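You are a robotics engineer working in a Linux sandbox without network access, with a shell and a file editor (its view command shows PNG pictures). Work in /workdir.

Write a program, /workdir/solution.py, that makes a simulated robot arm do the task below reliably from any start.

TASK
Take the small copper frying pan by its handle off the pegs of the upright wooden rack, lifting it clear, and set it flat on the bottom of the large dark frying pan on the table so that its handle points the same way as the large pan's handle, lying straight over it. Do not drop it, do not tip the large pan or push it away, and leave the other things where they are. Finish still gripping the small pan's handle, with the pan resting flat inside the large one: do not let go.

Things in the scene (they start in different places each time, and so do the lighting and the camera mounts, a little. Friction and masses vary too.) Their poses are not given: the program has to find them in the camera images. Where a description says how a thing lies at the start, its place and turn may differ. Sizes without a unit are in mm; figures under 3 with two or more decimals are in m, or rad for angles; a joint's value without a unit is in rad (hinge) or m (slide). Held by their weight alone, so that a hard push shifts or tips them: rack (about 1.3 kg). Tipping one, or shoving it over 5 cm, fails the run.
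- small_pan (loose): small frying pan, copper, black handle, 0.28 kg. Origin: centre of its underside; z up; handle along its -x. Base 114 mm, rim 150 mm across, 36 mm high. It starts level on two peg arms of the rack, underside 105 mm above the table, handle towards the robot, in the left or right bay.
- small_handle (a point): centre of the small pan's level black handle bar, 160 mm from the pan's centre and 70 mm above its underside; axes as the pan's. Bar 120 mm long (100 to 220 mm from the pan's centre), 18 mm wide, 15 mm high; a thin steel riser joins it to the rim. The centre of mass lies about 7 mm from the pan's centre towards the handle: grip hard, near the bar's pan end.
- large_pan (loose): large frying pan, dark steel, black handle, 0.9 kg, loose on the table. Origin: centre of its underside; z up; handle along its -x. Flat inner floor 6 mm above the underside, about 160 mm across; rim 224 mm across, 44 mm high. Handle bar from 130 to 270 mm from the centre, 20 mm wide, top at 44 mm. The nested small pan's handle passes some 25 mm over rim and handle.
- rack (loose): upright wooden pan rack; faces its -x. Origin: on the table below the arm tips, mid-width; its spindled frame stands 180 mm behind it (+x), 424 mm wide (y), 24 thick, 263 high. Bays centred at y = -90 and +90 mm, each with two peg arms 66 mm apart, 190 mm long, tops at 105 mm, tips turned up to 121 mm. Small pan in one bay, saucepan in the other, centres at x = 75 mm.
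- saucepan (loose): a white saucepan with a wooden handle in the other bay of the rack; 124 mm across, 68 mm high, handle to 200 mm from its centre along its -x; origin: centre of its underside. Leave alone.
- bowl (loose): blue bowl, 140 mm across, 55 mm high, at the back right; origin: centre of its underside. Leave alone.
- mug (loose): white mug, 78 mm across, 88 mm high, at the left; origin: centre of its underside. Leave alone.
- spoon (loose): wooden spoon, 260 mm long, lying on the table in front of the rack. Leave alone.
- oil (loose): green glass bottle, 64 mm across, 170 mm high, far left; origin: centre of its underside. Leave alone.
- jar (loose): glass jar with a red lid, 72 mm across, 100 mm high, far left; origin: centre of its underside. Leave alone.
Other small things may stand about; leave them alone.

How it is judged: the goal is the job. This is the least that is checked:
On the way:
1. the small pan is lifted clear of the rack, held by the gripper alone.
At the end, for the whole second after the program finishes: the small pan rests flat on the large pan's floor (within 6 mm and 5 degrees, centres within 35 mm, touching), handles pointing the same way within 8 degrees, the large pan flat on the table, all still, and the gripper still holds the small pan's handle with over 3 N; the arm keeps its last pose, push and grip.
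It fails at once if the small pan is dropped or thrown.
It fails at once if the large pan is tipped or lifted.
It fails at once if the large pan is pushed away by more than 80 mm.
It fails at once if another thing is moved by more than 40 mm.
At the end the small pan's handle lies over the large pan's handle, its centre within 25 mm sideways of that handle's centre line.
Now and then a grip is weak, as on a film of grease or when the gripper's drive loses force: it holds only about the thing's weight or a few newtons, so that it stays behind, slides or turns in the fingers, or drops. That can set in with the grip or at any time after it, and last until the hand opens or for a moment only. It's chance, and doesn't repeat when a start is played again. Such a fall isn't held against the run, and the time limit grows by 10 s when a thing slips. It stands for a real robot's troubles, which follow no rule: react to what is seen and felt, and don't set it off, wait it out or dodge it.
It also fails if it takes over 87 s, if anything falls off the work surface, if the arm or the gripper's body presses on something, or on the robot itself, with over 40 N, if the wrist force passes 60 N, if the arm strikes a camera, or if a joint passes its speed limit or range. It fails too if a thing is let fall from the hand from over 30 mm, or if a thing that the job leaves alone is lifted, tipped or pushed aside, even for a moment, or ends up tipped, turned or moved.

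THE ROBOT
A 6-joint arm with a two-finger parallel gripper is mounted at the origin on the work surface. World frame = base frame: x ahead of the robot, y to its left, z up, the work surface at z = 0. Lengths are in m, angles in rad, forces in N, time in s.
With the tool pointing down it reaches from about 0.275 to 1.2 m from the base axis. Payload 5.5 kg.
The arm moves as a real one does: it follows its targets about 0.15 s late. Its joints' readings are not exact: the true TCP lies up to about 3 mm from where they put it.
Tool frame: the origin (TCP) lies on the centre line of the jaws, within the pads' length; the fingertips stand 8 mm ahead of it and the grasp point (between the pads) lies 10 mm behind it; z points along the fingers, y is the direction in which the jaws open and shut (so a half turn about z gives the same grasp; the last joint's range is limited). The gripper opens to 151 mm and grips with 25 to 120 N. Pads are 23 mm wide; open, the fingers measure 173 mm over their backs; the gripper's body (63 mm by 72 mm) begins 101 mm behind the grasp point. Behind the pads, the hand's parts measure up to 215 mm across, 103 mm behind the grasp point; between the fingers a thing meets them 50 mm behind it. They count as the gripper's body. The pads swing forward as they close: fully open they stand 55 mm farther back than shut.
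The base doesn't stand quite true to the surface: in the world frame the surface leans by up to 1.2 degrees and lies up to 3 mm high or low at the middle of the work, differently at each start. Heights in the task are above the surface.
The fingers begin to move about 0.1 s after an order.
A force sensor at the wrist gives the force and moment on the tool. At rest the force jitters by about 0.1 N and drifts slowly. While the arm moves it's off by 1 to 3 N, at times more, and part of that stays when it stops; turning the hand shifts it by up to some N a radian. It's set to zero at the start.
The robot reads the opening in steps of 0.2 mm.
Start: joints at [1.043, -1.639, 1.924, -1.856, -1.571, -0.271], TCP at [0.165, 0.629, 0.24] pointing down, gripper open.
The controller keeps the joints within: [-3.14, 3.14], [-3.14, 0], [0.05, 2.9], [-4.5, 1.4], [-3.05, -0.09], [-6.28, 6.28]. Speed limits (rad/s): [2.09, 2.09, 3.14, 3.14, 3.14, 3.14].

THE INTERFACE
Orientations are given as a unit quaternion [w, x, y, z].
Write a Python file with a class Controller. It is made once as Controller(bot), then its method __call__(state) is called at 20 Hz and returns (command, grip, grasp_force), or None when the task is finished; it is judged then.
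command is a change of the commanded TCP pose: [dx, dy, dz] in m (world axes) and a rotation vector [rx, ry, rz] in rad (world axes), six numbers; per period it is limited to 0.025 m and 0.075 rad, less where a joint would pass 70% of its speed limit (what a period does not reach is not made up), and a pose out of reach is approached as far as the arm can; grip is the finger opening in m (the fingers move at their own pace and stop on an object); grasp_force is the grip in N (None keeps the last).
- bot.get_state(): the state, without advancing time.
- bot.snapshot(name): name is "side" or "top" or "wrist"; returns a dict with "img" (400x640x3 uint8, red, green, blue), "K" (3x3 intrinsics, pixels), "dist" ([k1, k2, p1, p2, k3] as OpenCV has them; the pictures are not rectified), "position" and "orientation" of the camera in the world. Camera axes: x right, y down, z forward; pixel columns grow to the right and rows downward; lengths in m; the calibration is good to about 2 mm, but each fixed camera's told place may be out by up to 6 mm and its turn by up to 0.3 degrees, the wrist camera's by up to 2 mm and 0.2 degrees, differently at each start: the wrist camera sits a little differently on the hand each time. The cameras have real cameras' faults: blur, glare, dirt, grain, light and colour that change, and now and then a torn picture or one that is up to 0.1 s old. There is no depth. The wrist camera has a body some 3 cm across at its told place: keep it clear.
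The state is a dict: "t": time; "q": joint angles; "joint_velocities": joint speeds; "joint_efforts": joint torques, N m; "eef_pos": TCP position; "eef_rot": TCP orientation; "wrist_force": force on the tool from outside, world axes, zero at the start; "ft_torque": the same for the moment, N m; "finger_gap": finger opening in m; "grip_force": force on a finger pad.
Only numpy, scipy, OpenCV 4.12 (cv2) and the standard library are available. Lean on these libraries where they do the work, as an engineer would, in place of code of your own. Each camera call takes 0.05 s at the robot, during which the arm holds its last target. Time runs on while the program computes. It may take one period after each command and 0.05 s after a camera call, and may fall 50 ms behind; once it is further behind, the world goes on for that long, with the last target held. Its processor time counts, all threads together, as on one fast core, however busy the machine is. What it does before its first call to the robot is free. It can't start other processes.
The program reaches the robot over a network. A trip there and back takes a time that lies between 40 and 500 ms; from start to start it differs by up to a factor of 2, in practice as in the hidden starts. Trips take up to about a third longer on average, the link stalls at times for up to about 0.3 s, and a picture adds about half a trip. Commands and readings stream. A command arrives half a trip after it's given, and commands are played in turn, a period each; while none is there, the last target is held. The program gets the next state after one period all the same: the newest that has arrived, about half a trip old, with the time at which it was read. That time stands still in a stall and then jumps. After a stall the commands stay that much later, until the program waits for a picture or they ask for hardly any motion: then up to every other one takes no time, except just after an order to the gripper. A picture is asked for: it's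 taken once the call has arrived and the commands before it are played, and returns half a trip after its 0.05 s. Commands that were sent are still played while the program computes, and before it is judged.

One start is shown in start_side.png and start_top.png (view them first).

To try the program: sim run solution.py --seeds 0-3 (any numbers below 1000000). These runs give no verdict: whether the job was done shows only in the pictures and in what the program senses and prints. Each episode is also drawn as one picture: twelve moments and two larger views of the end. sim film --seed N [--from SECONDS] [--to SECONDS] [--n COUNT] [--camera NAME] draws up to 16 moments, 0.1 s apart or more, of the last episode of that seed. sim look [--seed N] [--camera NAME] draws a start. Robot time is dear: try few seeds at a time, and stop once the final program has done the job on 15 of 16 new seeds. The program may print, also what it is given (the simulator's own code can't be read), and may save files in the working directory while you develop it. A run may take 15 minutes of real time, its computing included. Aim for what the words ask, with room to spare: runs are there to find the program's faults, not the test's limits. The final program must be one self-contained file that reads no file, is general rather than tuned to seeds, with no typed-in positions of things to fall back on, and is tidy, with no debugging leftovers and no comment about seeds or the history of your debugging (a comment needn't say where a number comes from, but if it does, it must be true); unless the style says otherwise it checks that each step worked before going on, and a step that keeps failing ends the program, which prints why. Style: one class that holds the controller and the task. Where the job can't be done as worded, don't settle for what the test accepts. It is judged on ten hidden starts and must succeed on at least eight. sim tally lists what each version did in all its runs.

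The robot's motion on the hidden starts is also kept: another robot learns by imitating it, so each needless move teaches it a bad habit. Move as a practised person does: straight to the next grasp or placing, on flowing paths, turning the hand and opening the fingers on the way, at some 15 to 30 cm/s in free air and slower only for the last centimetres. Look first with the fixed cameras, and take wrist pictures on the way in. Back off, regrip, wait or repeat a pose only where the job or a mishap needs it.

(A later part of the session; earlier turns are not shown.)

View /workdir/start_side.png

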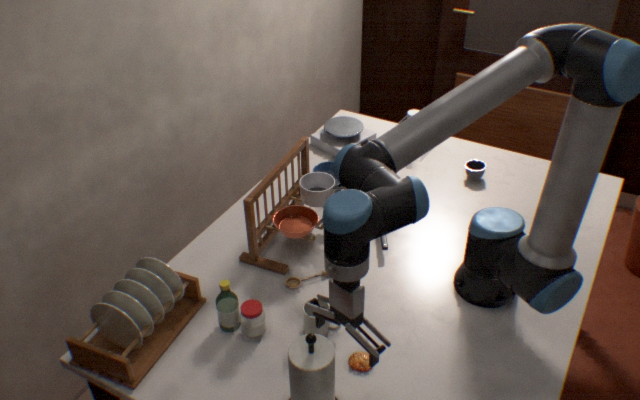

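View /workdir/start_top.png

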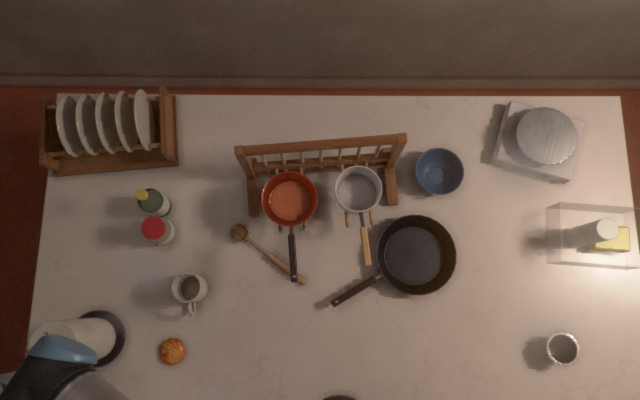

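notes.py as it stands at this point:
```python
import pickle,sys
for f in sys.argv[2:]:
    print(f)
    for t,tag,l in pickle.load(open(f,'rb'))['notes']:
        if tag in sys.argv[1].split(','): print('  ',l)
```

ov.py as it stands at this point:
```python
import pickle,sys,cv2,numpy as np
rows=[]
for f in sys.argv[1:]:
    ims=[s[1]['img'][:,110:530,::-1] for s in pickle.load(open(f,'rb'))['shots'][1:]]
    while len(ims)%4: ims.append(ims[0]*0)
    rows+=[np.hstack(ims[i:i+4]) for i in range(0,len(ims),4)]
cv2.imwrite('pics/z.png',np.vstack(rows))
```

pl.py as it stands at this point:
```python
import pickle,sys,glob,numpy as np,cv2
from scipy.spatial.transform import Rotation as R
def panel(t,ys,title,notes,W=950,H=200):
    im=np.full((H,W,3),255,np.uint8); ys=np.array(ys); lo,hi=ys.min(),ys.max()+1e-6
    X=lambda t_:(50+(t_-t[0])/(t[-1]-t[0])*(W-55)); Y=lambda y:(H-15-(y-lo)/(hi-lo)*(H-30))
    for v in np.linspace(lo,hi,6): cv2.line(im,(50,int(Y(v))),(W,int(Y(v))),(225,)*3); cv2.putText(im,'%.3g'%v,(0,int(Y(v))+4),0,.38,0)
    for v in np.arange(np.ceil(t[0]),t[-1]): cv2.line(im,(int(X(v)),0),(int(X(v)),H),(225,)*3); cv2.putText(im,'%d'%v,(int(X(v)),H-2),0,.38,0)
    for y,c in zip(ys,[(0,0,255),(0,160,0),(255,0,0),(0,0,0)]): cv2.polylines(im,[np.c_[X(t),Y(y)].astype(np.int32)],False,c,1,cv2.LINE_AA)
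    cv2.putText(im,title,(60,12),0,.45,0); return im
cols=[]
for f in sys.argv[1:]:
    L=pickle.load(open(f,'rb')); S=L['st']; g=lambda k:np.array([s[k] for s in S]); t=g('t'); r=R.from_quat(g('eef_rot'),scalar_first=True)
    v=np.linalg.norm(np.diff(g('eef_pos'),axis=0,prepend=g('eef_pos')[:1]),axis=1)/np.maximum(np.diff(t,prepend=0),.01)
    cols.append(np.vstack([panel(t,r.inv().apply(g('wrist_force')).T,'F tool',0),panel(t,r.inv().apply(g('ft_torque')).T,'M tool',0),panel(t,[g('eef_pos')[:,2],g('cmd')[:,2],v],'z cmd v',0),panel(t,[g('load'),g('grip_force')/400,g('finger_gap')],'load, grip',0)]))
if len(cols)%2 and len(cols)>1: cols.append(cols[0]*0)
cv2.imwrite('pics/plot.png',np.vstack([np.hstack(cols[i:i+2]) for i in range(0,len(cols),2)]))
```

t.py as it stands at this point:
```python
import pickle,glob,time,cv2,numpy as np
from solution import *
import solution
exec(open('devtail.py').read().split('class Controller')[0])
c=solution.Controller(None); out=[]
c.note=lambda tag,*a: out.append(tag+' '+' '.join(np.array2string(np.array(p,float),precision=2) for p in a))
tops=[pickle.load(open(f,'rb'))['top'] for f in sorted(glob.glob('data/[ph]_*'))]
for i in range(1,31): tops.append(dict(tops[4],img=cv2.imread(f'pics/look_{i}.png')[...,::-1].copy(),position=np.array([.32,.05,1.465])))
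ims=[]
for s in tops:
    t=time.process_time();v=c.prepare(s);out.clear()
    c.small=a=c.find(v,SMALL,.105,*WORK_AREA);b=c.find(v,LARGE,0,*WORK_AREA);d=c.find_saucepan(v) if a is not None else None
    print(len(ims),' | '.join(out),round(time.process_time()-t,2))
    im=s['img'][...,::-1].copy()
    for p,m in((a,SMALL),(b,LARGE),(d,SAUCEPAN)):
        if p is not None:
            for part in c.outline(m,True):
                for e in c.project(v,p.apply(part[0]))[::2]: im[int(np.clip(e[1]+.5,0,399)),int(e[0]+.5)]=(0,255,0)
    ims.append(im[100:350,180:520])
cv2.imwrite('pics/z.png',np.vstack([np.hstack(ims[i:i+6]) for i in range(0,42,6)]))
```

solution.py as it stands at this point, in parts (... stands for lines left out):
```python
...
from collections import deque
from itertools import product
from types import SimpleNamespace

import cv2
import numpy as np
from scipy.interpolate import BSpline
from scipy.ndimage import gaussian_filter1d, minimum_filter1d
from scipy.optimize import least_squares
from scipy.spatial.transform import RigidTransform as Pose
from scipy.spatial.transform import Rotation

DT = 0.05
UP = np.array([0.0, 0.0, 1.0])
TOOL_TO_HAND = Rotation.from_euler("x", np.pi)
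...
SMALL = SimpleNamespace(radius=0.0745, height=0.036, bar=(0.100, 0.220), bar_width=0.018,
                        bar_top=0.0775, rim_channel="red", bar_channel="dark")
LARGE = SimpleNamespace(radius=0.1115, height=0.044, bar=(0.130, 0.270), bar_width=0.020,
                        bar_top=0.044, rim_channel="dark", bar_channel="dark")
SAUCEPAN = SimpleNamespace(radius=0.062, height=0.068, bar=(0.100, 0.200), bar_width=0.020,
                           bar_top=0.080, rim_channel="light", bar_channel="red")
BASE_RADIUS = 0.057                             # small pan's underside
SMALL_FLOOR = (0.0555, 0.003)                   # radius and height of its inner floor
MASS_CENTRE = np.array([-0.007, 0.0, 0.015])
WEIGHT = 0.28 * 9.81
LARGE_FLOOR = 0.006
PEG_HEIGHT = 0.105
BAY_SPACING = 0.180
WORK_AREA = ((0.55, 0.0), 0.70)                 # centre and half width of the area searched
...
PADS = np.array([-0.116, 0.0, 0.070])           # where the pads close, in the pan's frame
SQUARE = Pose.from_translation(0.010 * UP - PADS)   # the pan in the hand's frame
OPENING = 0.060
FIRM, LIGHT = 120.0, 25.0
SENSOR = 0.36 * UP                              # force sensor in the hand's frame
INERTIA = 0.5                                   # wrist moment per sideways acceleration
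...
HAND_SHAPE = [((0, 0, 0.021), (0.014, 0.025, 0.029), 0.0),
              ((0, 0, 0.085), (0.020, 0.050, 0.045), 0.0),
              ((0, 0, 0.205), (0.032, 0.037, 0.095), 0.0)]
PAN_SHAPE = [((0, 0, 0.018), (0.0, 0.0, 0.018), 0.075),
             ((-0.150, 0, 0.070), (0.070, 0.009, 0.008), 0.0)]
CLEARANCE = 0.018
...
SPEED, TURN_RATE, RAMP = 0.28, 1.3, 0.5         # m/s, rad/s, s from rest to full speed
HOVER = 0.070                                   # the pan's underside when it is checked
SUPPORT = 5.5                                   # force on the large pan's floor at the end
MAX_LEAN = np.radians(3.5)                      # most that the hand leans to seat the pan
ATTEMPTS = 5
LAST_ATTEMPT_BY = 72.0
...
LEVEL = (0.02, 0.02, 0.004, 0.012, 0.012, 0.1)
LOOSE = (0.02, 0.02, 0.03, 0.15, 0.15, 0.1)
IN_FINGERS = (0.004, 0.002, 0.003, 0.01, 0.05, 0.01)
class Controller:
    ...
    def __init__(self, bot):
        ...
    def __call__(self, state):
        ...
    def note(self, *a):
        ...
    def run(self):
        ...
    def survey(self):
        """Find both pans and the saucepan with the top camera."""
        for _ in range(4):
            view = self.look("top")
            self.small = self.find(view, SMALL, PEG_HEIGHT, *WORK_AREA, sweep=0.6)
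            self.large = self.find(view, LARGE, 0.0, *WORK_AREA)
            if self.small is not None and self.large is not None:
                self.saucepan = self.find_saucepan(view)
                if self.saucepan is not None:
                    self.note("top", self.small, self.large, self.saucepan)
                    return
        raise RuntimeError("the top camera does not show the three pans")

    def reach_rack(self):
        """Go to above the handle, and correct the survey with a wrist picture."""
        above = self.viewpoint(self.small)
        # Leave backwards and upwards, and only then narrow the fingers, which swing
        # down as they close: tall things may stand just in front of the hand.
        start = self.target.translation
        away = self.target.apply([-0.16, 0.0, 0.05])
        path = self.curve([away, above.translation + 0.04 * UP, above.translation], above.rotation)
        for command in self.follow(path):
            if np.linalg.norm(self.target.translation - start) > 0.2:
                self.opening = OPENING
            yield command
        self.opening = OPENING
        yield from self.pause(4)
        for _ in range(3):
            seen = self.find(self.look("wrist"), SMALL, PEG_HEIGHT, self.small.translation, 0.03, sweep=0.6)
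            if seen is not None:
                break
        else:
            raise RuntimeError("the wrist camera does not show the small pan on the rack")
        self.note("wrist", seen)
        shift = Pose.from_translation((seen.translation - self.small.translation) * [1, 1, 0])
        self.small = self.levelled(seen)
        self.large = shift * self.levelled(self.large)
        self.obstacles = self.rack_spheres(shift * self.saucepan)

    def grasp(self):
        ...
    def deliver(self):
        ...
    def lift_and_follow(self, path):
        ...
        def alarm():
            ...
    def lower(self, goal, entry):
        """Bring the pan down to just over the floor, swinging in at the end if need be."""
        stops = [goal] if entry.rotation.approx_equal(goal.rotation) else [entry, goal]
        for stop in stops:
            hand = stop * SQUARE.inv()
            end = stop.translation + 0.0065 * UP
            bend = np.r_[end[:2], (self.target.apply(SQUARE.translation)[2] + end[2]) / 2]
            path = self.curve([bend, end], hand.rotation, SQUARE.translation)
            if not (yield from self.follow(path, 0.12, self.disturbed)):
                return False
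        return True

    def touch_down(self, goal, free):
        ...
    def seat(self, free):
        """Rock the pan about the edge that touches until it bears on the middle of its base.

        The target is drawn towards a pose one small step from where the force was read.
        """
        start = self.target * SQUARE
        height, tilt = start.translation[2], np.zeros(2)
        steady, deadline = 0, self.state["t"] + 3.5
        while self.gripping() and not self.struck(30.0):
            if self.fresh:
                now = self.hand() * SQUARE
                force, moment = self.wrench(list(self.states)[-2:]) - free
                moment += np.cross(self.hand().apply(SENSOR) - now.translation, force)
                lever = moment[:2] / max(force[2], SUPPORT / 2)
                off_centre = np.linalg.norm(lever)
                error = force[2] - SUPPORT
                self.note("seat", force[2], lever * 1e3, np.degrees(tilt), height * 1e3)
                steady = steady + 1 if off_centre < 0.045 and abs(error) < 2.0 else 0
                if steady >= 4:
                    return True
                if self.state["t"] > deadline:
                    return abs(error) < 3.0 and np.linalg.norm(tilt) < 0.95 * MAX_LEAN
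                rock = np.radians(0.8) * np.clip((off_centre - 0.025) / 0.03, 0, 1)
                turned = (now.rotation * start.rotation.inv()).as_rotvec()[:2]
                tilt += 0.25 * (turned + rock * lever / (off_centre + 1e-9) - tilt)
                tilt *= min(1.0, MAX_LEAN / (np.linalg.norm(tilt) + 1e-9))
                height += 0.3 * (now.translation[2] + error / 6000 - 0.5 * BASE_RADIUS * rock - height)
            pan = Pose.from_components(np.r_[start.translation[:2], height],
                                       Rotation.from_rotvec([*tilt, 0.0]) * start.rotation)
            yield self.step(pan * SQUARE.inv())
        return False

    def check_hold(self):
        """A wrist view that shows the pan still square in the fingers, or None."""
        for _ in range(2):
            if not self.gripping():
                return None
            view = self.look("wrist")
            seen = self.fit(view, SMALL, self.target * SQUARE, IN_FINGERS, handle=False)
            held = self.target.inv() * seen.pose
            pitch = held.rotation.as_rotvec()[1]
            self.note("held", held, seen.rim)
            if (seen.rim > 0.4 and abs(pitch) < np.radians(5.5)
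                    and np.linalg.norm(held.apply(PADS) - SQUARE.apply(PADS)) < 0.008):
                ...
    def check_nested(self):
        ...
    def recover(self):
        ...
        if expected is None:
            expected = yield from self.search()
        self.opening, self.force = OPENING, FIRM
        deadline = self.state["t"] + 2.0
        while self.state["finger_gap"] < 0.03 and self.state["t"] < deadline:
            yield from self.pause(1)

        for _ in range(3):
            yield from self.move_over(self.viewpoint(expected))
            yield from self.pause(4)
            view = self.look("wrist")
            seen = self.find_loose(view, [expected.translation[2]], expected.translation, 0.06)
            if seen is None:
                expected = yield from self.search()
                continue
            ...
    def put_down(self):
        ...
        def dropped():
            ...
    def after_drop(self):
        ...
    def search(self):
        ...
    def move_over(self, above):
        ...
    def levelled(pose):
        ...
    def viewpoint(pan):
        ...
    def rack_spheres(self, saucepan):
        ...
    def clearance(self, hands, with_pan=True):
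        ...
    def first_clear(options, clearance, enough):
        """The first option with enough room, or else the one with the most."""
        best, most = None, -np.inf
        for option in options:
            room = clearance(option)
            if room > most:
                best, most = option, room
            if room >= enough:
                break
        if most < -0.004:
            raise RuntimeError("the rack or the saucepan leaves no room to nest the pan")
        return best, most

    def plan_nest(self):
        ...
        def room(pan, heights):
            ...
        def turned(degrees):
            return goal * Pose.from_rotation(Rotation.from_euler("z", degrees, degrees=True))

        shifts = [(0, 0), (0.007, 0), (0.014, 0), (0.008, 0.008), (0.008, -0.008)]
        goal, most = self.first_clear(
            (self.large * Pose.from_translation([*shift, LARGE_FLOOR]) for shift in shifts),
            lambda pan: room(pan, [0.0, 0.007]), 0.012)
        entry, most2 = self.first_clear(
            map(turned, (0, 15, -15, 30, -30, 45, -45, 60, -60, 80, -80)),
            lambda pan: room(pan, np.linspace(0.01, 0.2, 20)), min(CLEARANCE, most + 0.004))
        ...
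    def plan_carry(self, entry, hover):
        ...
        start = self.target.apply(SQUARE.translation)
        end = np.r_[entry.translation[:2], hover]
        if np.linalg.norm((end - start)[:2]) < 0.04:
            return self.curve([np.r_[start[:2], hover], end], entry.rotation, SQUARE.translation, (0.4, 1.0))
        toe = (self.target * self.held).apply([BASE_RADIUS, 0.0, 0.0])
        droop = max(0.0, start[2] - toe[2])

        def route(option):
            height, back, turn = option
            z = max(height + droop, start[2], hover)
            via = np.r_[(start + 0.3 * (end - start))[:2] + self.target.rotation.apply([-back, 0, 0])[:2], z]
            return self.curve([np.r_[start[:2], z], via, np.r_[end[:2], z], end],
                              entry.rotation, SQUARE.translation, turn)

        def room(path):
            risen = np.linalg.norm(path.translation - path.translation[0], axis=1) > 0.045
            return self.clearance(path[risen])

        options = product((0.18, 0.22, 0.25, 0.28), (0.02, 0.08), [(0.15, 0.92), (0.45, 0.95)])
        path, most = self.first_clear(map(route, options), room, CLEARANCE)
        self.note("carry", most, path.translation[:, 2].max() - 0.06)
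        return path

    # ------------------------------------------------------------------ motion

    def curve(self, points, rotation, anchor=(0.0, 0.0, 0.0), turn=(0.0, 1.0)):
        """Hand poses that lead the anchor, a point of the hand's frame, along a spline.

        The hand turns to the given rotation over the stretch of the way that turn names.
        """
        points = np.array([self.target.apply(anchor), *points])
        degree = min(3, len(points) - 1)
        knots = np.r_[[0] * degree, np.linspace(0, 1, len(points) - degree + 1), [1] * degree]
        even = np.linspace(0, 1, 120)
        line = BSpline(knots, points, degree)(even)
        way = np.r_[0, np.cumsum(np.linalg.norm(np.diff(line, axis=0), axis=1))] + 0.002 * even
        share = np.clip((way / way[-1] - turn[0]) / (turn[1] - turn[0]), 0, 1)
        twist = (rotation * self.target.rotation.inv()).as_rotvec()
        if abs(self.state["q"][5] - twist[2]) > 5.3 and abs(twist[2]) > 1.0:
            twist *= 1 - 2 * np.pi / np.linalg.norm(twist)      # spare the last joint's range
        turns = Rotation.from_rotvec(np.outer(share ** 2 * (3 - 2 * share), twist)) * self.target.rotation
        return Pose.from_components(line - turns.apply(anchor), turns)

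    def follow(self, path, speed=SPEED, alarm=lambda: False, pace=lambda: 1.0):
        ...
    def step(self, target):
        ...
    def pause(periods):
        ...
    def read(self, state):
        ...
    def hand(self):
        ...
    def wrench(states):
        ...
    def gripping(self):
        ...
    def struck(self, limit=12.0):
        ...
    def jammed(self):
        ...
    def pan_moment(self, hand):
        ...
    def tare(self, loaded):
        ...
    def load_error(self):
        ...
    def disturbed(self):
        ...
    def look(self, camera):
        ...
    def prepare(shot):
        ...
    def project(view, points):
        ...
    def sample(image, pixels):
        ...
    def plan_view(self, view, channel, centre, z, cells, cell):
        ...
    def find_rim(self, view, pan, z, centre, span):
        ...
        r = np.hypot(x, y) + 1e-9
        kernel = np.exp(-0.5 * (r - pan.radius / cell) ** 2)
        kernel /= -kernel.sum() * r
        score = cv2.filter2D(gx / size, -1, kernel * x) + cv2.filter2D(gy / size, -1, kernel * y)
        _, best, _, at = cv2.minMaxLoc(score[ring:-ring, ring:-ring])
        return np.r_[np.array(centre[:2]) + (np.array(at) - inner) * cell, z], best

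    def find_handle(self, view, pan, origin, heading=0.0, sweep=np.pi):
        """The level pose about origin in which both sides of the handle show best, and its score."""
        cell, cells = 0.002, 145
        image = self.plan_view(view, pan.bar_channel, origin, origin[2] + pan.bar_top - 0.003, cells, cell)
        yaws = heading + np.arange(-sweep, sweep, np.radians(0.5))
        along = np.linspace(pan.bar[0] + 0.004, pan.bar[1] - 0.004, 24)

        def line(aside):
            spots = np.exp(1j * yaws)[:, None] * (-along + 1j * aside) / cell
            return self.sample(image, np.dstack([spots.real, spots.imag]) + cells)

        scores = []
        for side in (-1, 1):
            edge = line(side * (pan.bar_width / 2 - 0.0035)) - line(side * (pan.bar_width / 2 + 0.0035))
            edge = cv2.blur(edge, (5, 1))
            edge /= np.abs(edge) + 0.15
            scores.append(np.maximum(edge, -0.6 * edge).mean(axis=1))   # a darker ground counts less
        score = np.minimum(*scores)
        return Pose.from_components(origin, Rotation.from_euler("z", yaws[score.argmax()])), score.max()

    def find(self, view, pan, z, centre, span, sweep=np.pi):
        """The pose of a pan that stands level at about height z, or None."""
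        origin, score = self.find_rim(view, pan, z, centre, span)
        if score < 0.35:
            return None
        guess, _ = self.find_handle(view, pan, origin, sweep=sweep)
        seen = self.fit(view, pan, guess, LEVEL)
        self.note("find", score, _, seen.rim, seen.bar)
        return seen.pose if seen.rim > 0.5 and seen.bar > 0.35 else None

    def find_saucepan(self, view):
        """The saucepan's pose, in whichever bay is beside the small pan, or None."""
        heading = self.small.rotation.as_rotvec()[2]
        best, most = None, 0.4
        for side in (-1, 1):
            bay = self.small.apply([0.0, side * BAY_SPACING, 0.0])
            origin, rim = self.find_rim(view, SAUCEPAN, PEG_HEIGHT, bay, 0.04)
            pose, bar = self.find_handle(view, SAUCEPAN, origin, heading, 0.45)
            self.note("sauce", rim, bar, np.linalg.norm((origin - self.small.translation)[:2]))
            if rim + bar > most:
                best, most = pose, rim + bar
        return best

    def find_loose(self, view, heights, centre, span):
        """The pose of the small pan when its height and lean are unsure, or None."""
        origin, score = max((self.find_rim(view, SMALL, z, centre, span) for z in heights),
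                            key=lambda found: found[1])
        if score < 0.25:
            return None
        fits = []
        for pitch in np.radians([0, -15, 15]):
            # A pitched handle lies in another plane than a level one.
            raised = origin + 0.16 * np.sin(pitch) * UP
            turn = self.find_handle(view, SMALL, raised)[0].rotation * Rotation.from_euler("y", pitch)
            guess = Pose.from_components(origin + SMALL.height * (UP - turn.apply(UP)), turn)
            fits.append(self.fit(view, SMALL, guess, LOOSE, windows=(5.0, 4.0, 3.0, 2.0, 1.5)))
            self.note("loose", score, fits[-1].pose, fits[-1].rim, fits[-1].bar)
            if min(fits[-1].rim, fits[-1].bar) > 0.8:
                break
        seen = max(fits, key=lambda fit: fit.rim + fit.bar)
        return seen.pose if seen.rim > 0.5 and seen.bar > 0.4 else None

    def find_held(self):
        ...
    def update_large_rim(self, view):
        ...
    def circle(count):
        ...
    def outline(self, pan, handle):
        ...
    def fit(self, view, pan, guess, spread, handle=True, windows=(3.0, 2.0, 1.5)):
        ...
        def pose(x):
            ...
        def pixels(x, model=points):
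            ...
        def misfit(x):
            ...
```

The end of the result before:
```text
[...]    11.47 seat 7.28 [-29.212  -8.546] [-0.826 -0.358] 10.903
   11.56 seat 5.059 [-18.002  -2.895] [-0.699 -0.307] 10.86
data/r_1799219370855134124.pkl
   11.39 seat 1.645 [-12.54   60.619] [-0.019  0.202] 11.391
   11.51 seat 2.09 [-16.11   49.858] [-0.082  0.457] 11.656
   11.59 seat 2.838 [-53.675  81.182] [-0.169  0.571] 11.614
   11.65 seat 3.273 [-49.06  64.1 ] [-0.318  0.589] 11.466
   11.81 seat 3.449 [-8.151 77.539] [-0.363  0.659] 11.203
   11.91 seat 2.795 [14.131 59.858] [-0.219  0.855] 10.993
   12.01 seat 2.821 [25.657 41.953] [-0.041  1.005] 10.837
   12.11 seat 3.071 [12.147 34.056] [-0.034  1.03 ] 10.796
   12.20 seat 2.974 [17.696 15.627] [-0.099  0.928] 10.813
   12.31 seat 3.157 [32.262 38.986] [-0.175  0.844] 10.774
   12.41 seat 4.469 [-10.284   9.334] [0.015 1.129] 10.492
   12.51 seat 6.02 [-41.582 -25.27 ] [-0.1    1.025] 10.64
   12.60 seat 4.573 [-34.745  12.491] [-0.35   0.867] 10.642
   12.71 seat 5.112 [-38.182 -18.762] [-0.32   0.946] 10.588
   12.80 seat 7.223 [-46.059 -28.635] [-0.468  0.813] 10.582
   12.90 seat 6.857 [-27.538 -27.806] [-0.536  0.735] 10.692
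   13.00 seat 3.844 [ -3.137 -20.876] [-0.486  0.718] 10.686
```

```bash
cd /workdir; python3 notes.py find,nest data/r_1799219347866519669.pkl data/r_1799219347667342282.pkl; python3 ov.py data/r_1799219347866519669.pkl data/r_1799219347667342282.pkl; python3 pl.py data/r_1799219347667342282.pkl; sim film --seed 17 --from 6 --to 11 --n 12 --camera top
```

View /workdir/pics/z.png

View /workdir/pics/plot.png

```text
data/r_1799219347866519669.pkl
   0.36 find 0.691 0.779 0.906 1.0
   0.36 find 0.856 0.7 0.979 1.0
   4.48 find 0.732 0.631 0.875 0.405
   5.93 nest [0. 0. 6.][0. 0. 0.] 0.124 0.114
   9.43 nest [-0.  0.  6.][0. 0. 0.] 0.121 0.113
   16.48 nest [-0.  0.  6.][0. 0. 0.] 0.121 0.113
   19.23 find 0.885 0.706 1.0 0.838
   20.77 nest [0. 0. 6.][0. 0. 0.] 0.121 0.112
   22.63 nest [0. 0. 6.][ 0.  0. -0.] 0.121 0.113
data/r_1799219347667342282.pkl
   0.29 find 0.794 0.814 1.0 1.0
   0.29 find 0.724 0.552 0.979 0.892
   4.34 find 0.827 0.929 0.823 1.0
   5.71 nest [0. 0. 6.][0. 0. 0.] 0.059 0.059
   10.71 nest [0. 0. 6.][0. 0. 0.] 0.059 0.059
   11.52 nest [ 0. -0.  6.][0. 0. 0.] 0.057 0.057
picture: /workdir/pics/part_1_17.png
```

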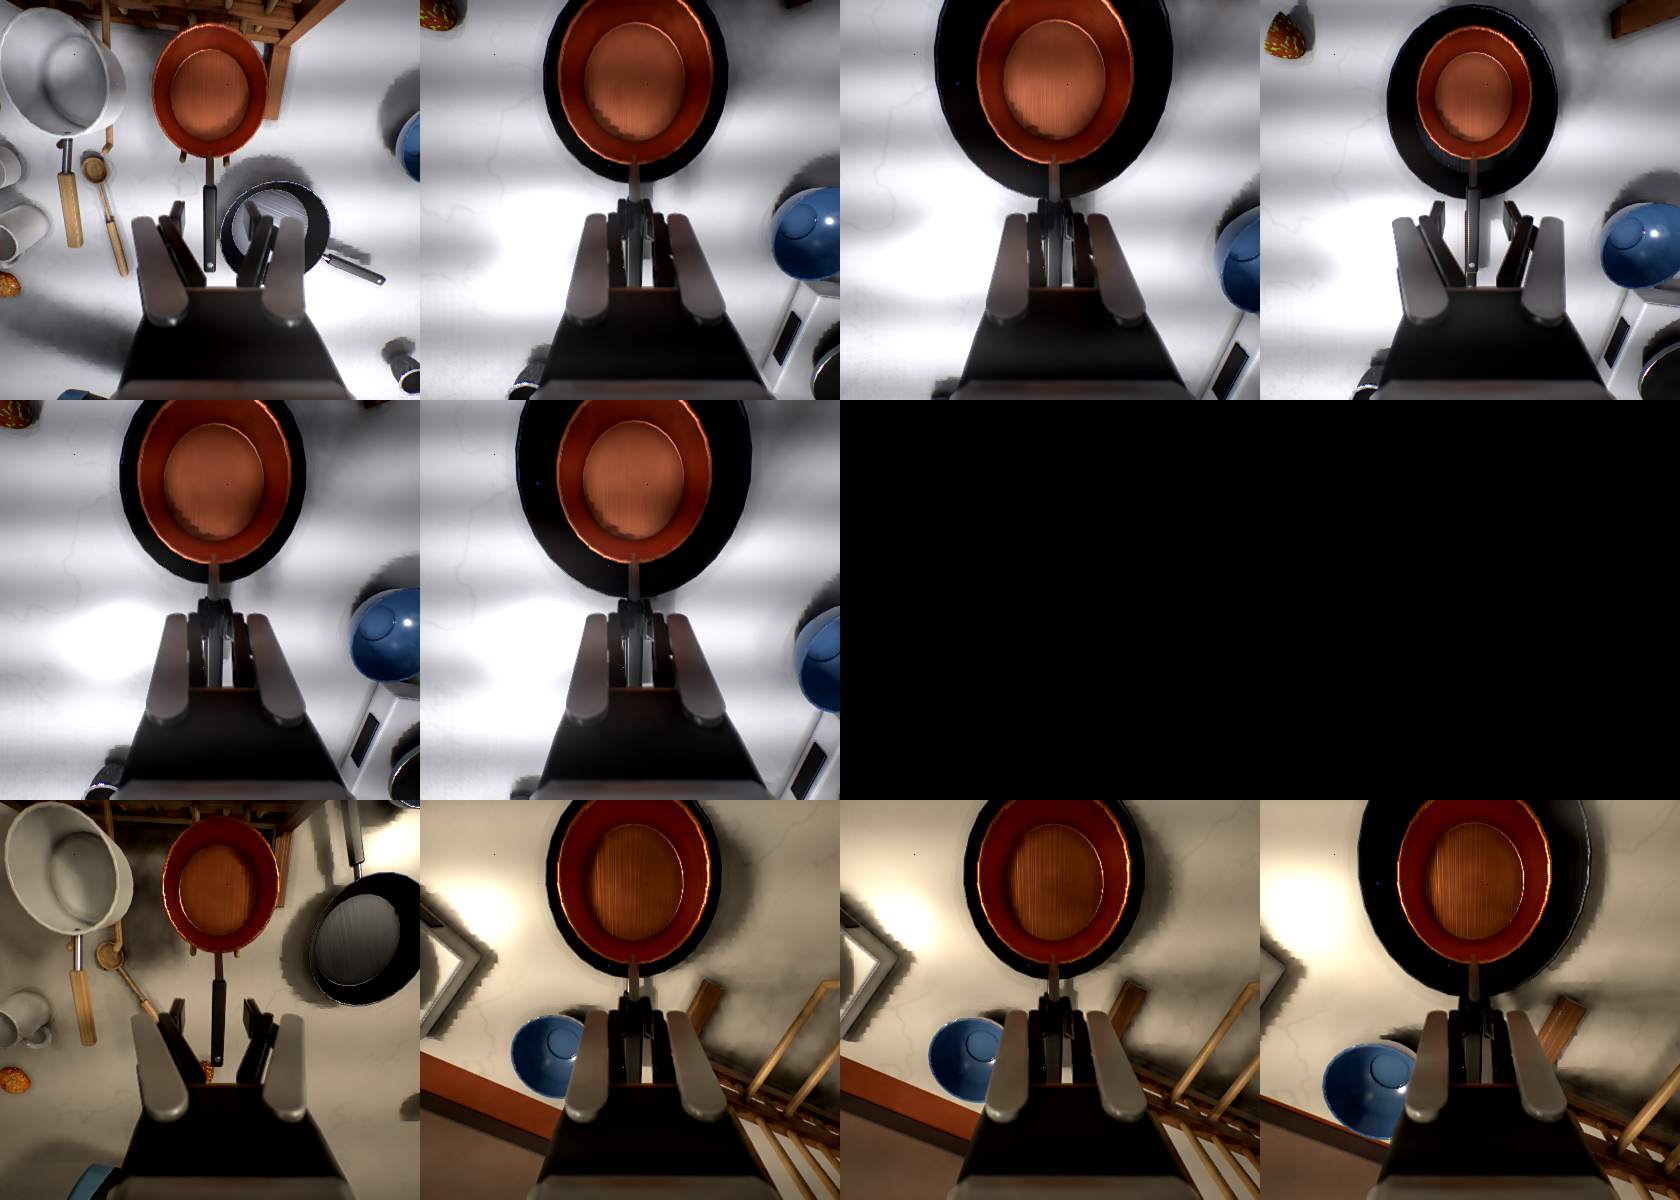

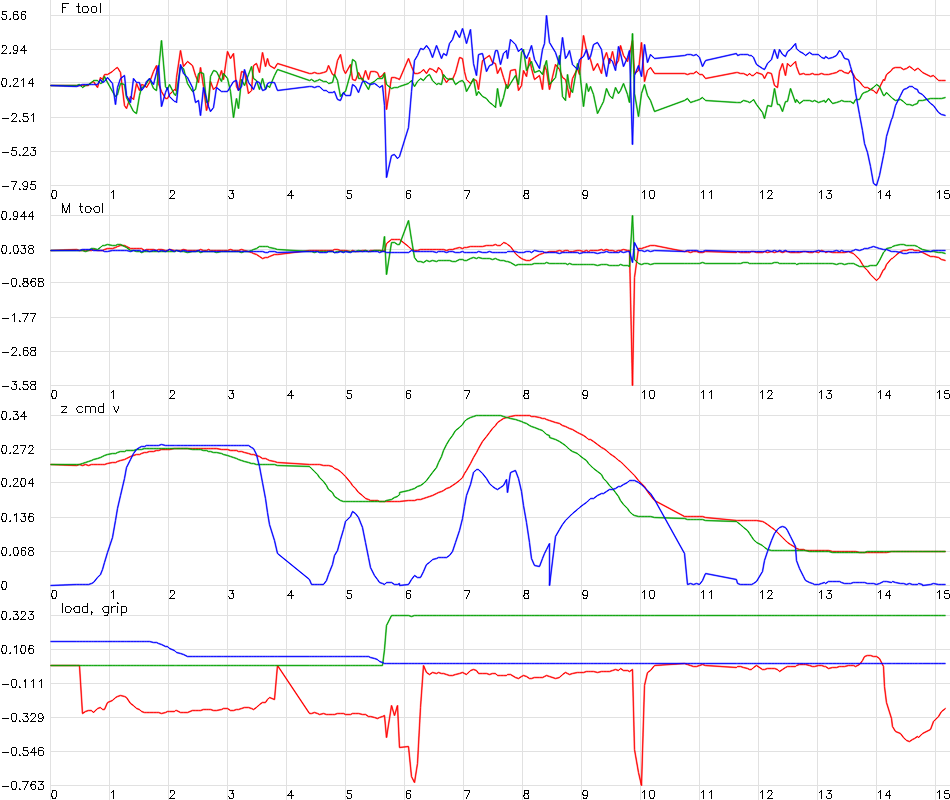

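```bash
cd /workdir; cat > t3.py <<'E'
import pickle,glob,numpy as np
from solution import *
c=Controller(None)
s=pickle.load(open('data/r_1799219347866519669.pkl','rb'))['shots'][1][1]; v=c.prepare(s)
o,sc=c.find_rim(v,SMALL,.105,[.6949,.0607],.03);print(o,sc)
for h in range(8,26): print(h,round(float(c.find_handle(v,SMALL,o,np.radians(h),.005)[1]),2),end='; ')
v.channels['x']=s['img'][...,::-1].copy()
im=c.plan_view(v,'x',o+[-.1,0,0],.18,400,.0005)
p=c.find_handle(v,SMALL,o,np.radians(13.4),.02)[0]
for part in c.outline(SMALL,True):
  for e in p.apply(part[0]): cv2.circle(im,tuple(((e-o-[-.1,0,0])[:2]/.0005+400).astype(int)),1,(0,255,0))
cv2.imwrite('pics/z.png',im)
E
python3 t3.py
```

View /workdir/pics/z.png

```text
[0.6969 0.0647 0.105 ] 0.7319236993789673
8 0.19; 9 0.19; 10 0.18; 11 0.39; 12 0.51; 13 0.62; 14 0.62; 15 0.46; 16 0.41; 17 0.4; 18 0.36; 19 0.33; 20 0.41; 21 0.55; 22 0.63; 23 0.63; 24 0.57; 25 0.44;
```

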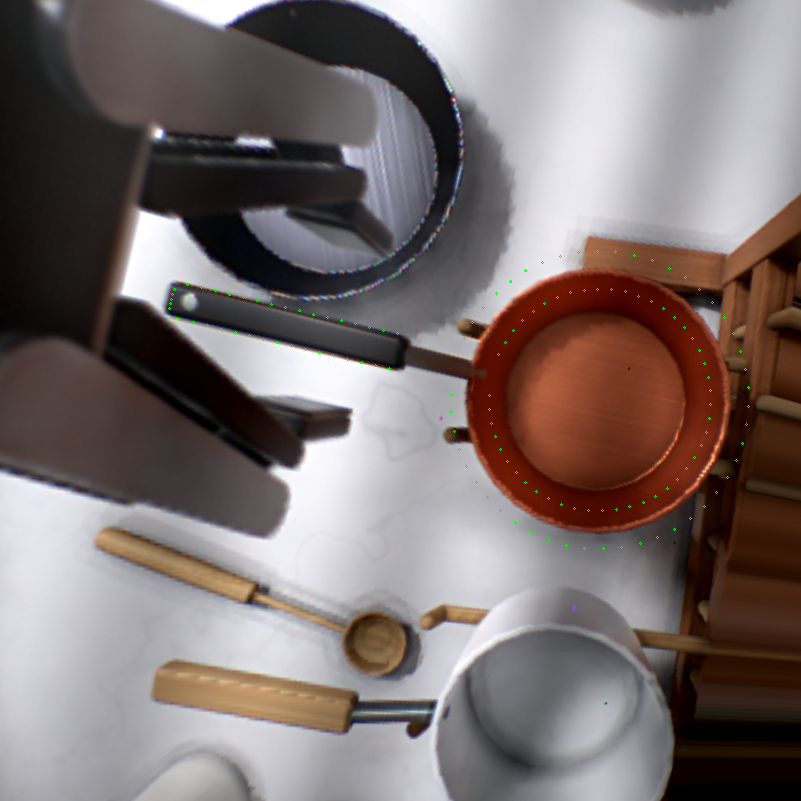

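```bash
cd /workdir; python3 - <<'E'
s=open('solution.py').read()
def rep(a,b):
    global s
    assert s.count(a)==1,(s.count(a),a); s=s.replace(a,b)
def between(a,b,new):
    global s
    i=s.index(a); j=s.index(b,i); s=s[:i]+new+s[j:]
rep("from scipy.ndimage import gaussian_filter1d, minimum_filter1d","from scipy.ndimage import gaussian_filter1d, maximum_filter1d, minimum_filter1d")
rep('"""The level pose about origin in which both sides of the handle show best, and its score."""','"""Level poses about origin in which both sides of a handle show, with scores, best first."""')
rep("def find_handle(","def find_handles(")
rep('''        return Pose.from_components(origin, Rotation.from_euler("z", yaws[score.argmax()])), score.max()
''','''        peaks = np.flatnonzero((score == maximum_filter1d(score, 15)) & (score >= score.max() - 0.25))
        return [(Pose.from_components(origin, Rotation.from_euler("z", yaws[i])), score[i])
                for i in peaks[np.argsort(-score[peaks])][:3]]
''')
between("    def find(self","    def find_saucepan",'''    def find(self, view, pan, z, centre, span, heading=0.0, sweep=np.pi, least_bar=0.6):
        """The pose of a pan that stands level at about height z, or None."""
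        origin, score = self.find_rim(view, pan, z, centre, span)
        if score < 0.35:
            return None
        fits = [(self.fit(view, pan, guess, LEVEL), score)
                for guess, score in self.find_handles(view, pan, origin, heading, sweep)]
        seen, _ = max(fits, key=lambda found: found[0].bar + found[1])
        self.note("find", score, [(f.rim, f.bar, k) for f, k in fits])
        return seen.pose if seen.rim > 0.5 and seen.bar > least_bar else None

''')
rep("pose, bar = self.find_handle(view, SAUCEPAN, origin, heading, 0.45)","pose, bar = self.find_handles(view, SAUCEPAN, origin, heading, 0.45)[0]")
rep("*WORK_AREA, sweep=0.6)","*WORK_AREA, sweep=0.6, least_bar=0.3)")
rep("self.find(view, LARGE, 0.0, *WORK_AREA)","self.find(view, LARGE, 0.0, *WORK_AREA, least_bar=0.5)")
rep('''        for _ in range(3):
            seen = self.find(self.look("wrist"), SMALL, PEG_HEIGHT, self.small.translation, 0.03, sweep=0.6)
''','''        for sweep, least_bar in ((0.07, 0.7), (0.5, 0.7), (0.07, 0.4), (0.07, 0.4)):
            seen = self.find(self.look("wrist"), SMALL, PEG_HEIGHT, self.small.translation, 0.03,
                             self.small.rotation.as_rotvec()[2], sweep, least_bar)
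''')
between("        fits = []\n        for pitch","        seen = max(fits, key=lambda fit: fit.rim + fit.bar)",'''        guesses = []
        for pitch in np.radians([0, -15, 15]):
            # A pitched handle lies in another plane than a level one.
            for level, score in self.find_handles(view, SMALL, origin + 0.16 * np.sin(pitch) * UP):
                turn = level.rotation * Rotation.from_euler("y", pitch)
                guesses.append((Pose.from_components(origin + SMALL.height * (UP - turn.apply(UP)), turn), score))
        fits = []
        for guess, _ in sorted(guesses, key=lambda found: -found[1])[:6]:
            fits.append(self.fit(view, SMALL, guess, LOOSE, windows=(5.0, 4.0, 3.0, 2.0, 1.5)))
            self.note("loose", _, fits[-1].pose, fits[-1].rim, fits[-1].bar)
            if min(fits[-1].rim, fits[-1].bar) > 0.8:
                break
''')
rep("seen.rim > 0.5 and seen.bar > 0.4 else None","seen.rim > 0.5 and seen.bar > 0.5 else None")
# planner
between("        def route(option):","    # ------------------------------------------------------------------ motion",'''        def route(option):
            (height, back, lead), turn, long_way = option
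            z = max(height + droop, start[2], hover)
            near = (start + lead * (end - start) + self.target.rotation.apply([-back, 0, 0]))[:2]
            far = (end - (0.3 - lead) * (end - start))[:2]
            points = [np.r_[start[:2], z], np.r_[near, z], np.r_[far, z], np.r_[end[:2], z], end]
            return self.curve(points if lead < 0.3 else points[:2] + points[3:],
                              entry.rotation, SQUARE.translation, turn, long_way)

        def room(path):
            risen = np.linalg.norm(path.translation - path.translation[0], axis=1) > 0.045
            return self.clearance(path[risen]) if risen.any() else np.inf

        shapes = [(0.18, 0.02, 0.3), (0.22, 0.02, 0.3), (0.22, 0.04, 0.1), (0.25, 0.04, 0.1), (0.30, 0.03, 0.1)]
        turns = [(0.15, 0.85), (0.2, 0.65)]
        ways = [False, True] if (entry.rotation * self.target.rotation.inv()).magnitude() > 2.5 else [False]
        path, most = self.first_clear(map(route, product(shapes, turns, ways)), room, CLEARANCE)
        self.note("carry", most, path.translation[:, 2].max() - 0.06)
        return path

''')
rep("anchor=(0.0, 0.0, 0.0), turn=(0.0, 1.0)):","anchor=(0.0, 0.0, 0.0), turn=(0.0, 1.0), long_way=False):")
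rep('''        if abs(self.state["q"][5] - twist[2]) > 5.3 and abs(twist[2]) > 1.0:
            twist *= 1 - 2 * np.pi / np.linalg.norm(twist)      # spare the last joint's range
''','''        if abs(twist[2]) > 1.0:
            ways = [twist, twist * (1 - 2 * np.pi / np.linalg.norm(twist))][::-1 if long_way else 1]
            within_range = abs(self.state["q"][5] - ways[0][2]) < 5.3      # of the last joint
            twist = ways[0] if within_range else ways[1]
''')
rep("np.linspace(0.01, 0.2, 20)","np.linspace(0.01, 0.26, 22)")
rep("if most < -0.004:","if most < 0.0:")
# seat
rep("        steady, deadline = 0,","        gain, side = 1.0, 0.0\n        steady, deadline = 0,")
between("                steady = steady + 1","        return False\n\n    def check_hold",'''                turned = (now.rotation * start.rotation.inv()).as_rotvec()[:2]
                steady = steady + 1 if off_centre < 0.045 and abs(error) < 2.2 else 0
                seated = steady >= 4 or (self.state["t"] > deadline and abs(error) < 3.0)
                if self.state["t"] > deadline + 1.5:
                    break
                if abs(error) > 2.0 and error * side <= 0:      # overshot: take smaller steps
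                    gain, side = gain * (0.6 if side > 0 else 1.0), np.sign(error)
                rock = gain * np.radians(0.8) * np.clip((off_centre - 0.025) / 0.03, 0, 1)
                rise = gain * error / 7000 - 0.5 * BASE_RADIUS * rock
                tilt += 0.25 * (turned + rock * lever / (off_centre + 1e-9) - tilt)
                height += 0.3 * (now.translation[2] + rise - height)
                if np.linalg.norm(tilt) > MAX_LEAN:
                    break
                if seated:
                    height, tilt = now.translation[2] - 0.0001, turned
            pan = Pose.from_components(np.r_[start.translation[:2], height],
                                       Rotation.from_rotvec([*tilt, 0.0]) * start.rotation)
            yield self.step(pan * SQUARE.inv())
            if seated:
                return True
''')
rep("gain, side = 1.0, 0.0","gain, side, seated = 1.0, 0.0, False")
open('solution.py','w').write(s)
E
cat > tp.py <<'E'
import numpy as np,time
from solution import *
rng=np.random.default_rng(0); c=Controller(None); c.state={'q':np.zeros(6)}
P=lambda p,y:Pose.from_components(p,Rotation.from_euler('z',y))
rows=[];out={}
c.note=lambda tag,*a: out.__setitem__(tag,a)
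while len(rows)<400:
    rack=P([rng.uniform(.6,.73),rng.uniform(.06,.24),0],rng.uniform(-.22,.22)); side=rng.choice([-1,1])
    c.small=rack*P([0,side*.09,.105],rng.uniform(-.08,.08)); sp=rack*P([0,-side*.09,.105],rng.uniform(-.08,.08))
    c.large=P([rng.uniform(.38,.64),rng.uniform(-.36,-.12),0],rng.uniform(-np.pi,np.pi))
    l=rack.inv()*c.large; pts=np.vstack([l.apply(.12*c.circle(20)),l.apply([[-.2,0,0],[-.28,0,0]])])
    if ((pts[:,0]>-.08)&(abs(pts[:,1])<.215)).any() or np.linalg.norm(c.large.apply(PADS)[:2])<.31: continue
    c.obstacles=c.rack_spheres(sp); c.target=c.small*SQUARE.inv(); c.held=SQUARE; t=time.process_time()
    try:
        g,e=c.plan_nest(); p=c.plan_carry(e,HOVER)
    except RuntimeError as ex: print(ex,c.large.translation,out['nest'][1:]); rows.append([-1]*7); continue
    t=time.process_time()-t; cmds=np.array(list(c.follow(p)))
    rows.append([out['carry'][0],out['carry'][1],t,len(cmds)*DT,np.linalg.norm(p.translation[:,:2],axis=1).min(),np.linalg.norm(cmds[:,3:],axis=1).max(),np.linalg.norm(cmds[:,:3],axis=1).max()/DT])
    if out['carry'][0]<.016: print('low',out['carry'],out['nest'][1:])
np.set_printoptions(precision=3,suppress=True);print(np.percentile(rows,[0,2,10,50,90,98,100],axis=0))
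E
python3 tp.py; sed -i 's/c.find(v,SMALL,.105,\*WORK_AREA)/c.find(v,SMALL,.105,*WORK_AREA,0,.6,.3)/' t.py; python3 t.py | tr -d '\n' | grep -o '[0-9]* find[^|]*|[^|]*|' | grep -E '\] +\[' 
```

```text
low (np.float64(0.0121450126105573), np.float64(0.30000000000000004)) (np.float64(0.0051936453749728655), np.float64(0.010416978028488014))
[[0.012 0.18  0.005 1.95  0.311 0.    0.191]
 [0.018 0.18  0.005 2.149 0.339 0.004 0.215]
 [0.019 0.18  0.006 2.4   0.399 0.017 0.26 ]
 [0.021 0.22  0.012 3.2   0.487 0.065 0.28 ]
 [0.027 0.22  0.02  4.    0.547 0.065 0.28 ]
 [0.028 0.251 0.04  4.301 0.571 0.065 0.28 ]
 [0.028 0.3   0.091 4.8   0.59  0.065 0.28 ]]
0 find 0.71 [[0.95 1.   0.79]] | find 0.77 [[1.   1.   0.44] [1.   0.51 0.28]] |
13 find 0.68 [[0.91 1.   0.84]] | find 0.84 [[0.98 1.   0.81] [0.98 1.   0.74]] |
121 find 0.8 [[0.97 1.   0.82]] | find 0.84 [[1.   1.   0.55] [1.   0.41 0.31] [1.   0.51 0.3 ]] |
128 find 0.73 [[1.   0.86 0.8 ]] | find 0.77 [[1.   0.97 0.28] [1.   0.27 0.2 ] [1.   0.19 0.18]] |
132 find 0.77 [[0.99 0.81 0.34] [0.99 0.35 0.29] [0.98 0.38 0.17]] | find 0.71 [[0.92 1.   0.72]] |
137 find 0.73 [[0.91 1.   0.73]] | find 0.69 [[1.   0.86 0.46] [0.98 0.76 0.35] [1.   0.59 0.35]] |
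```

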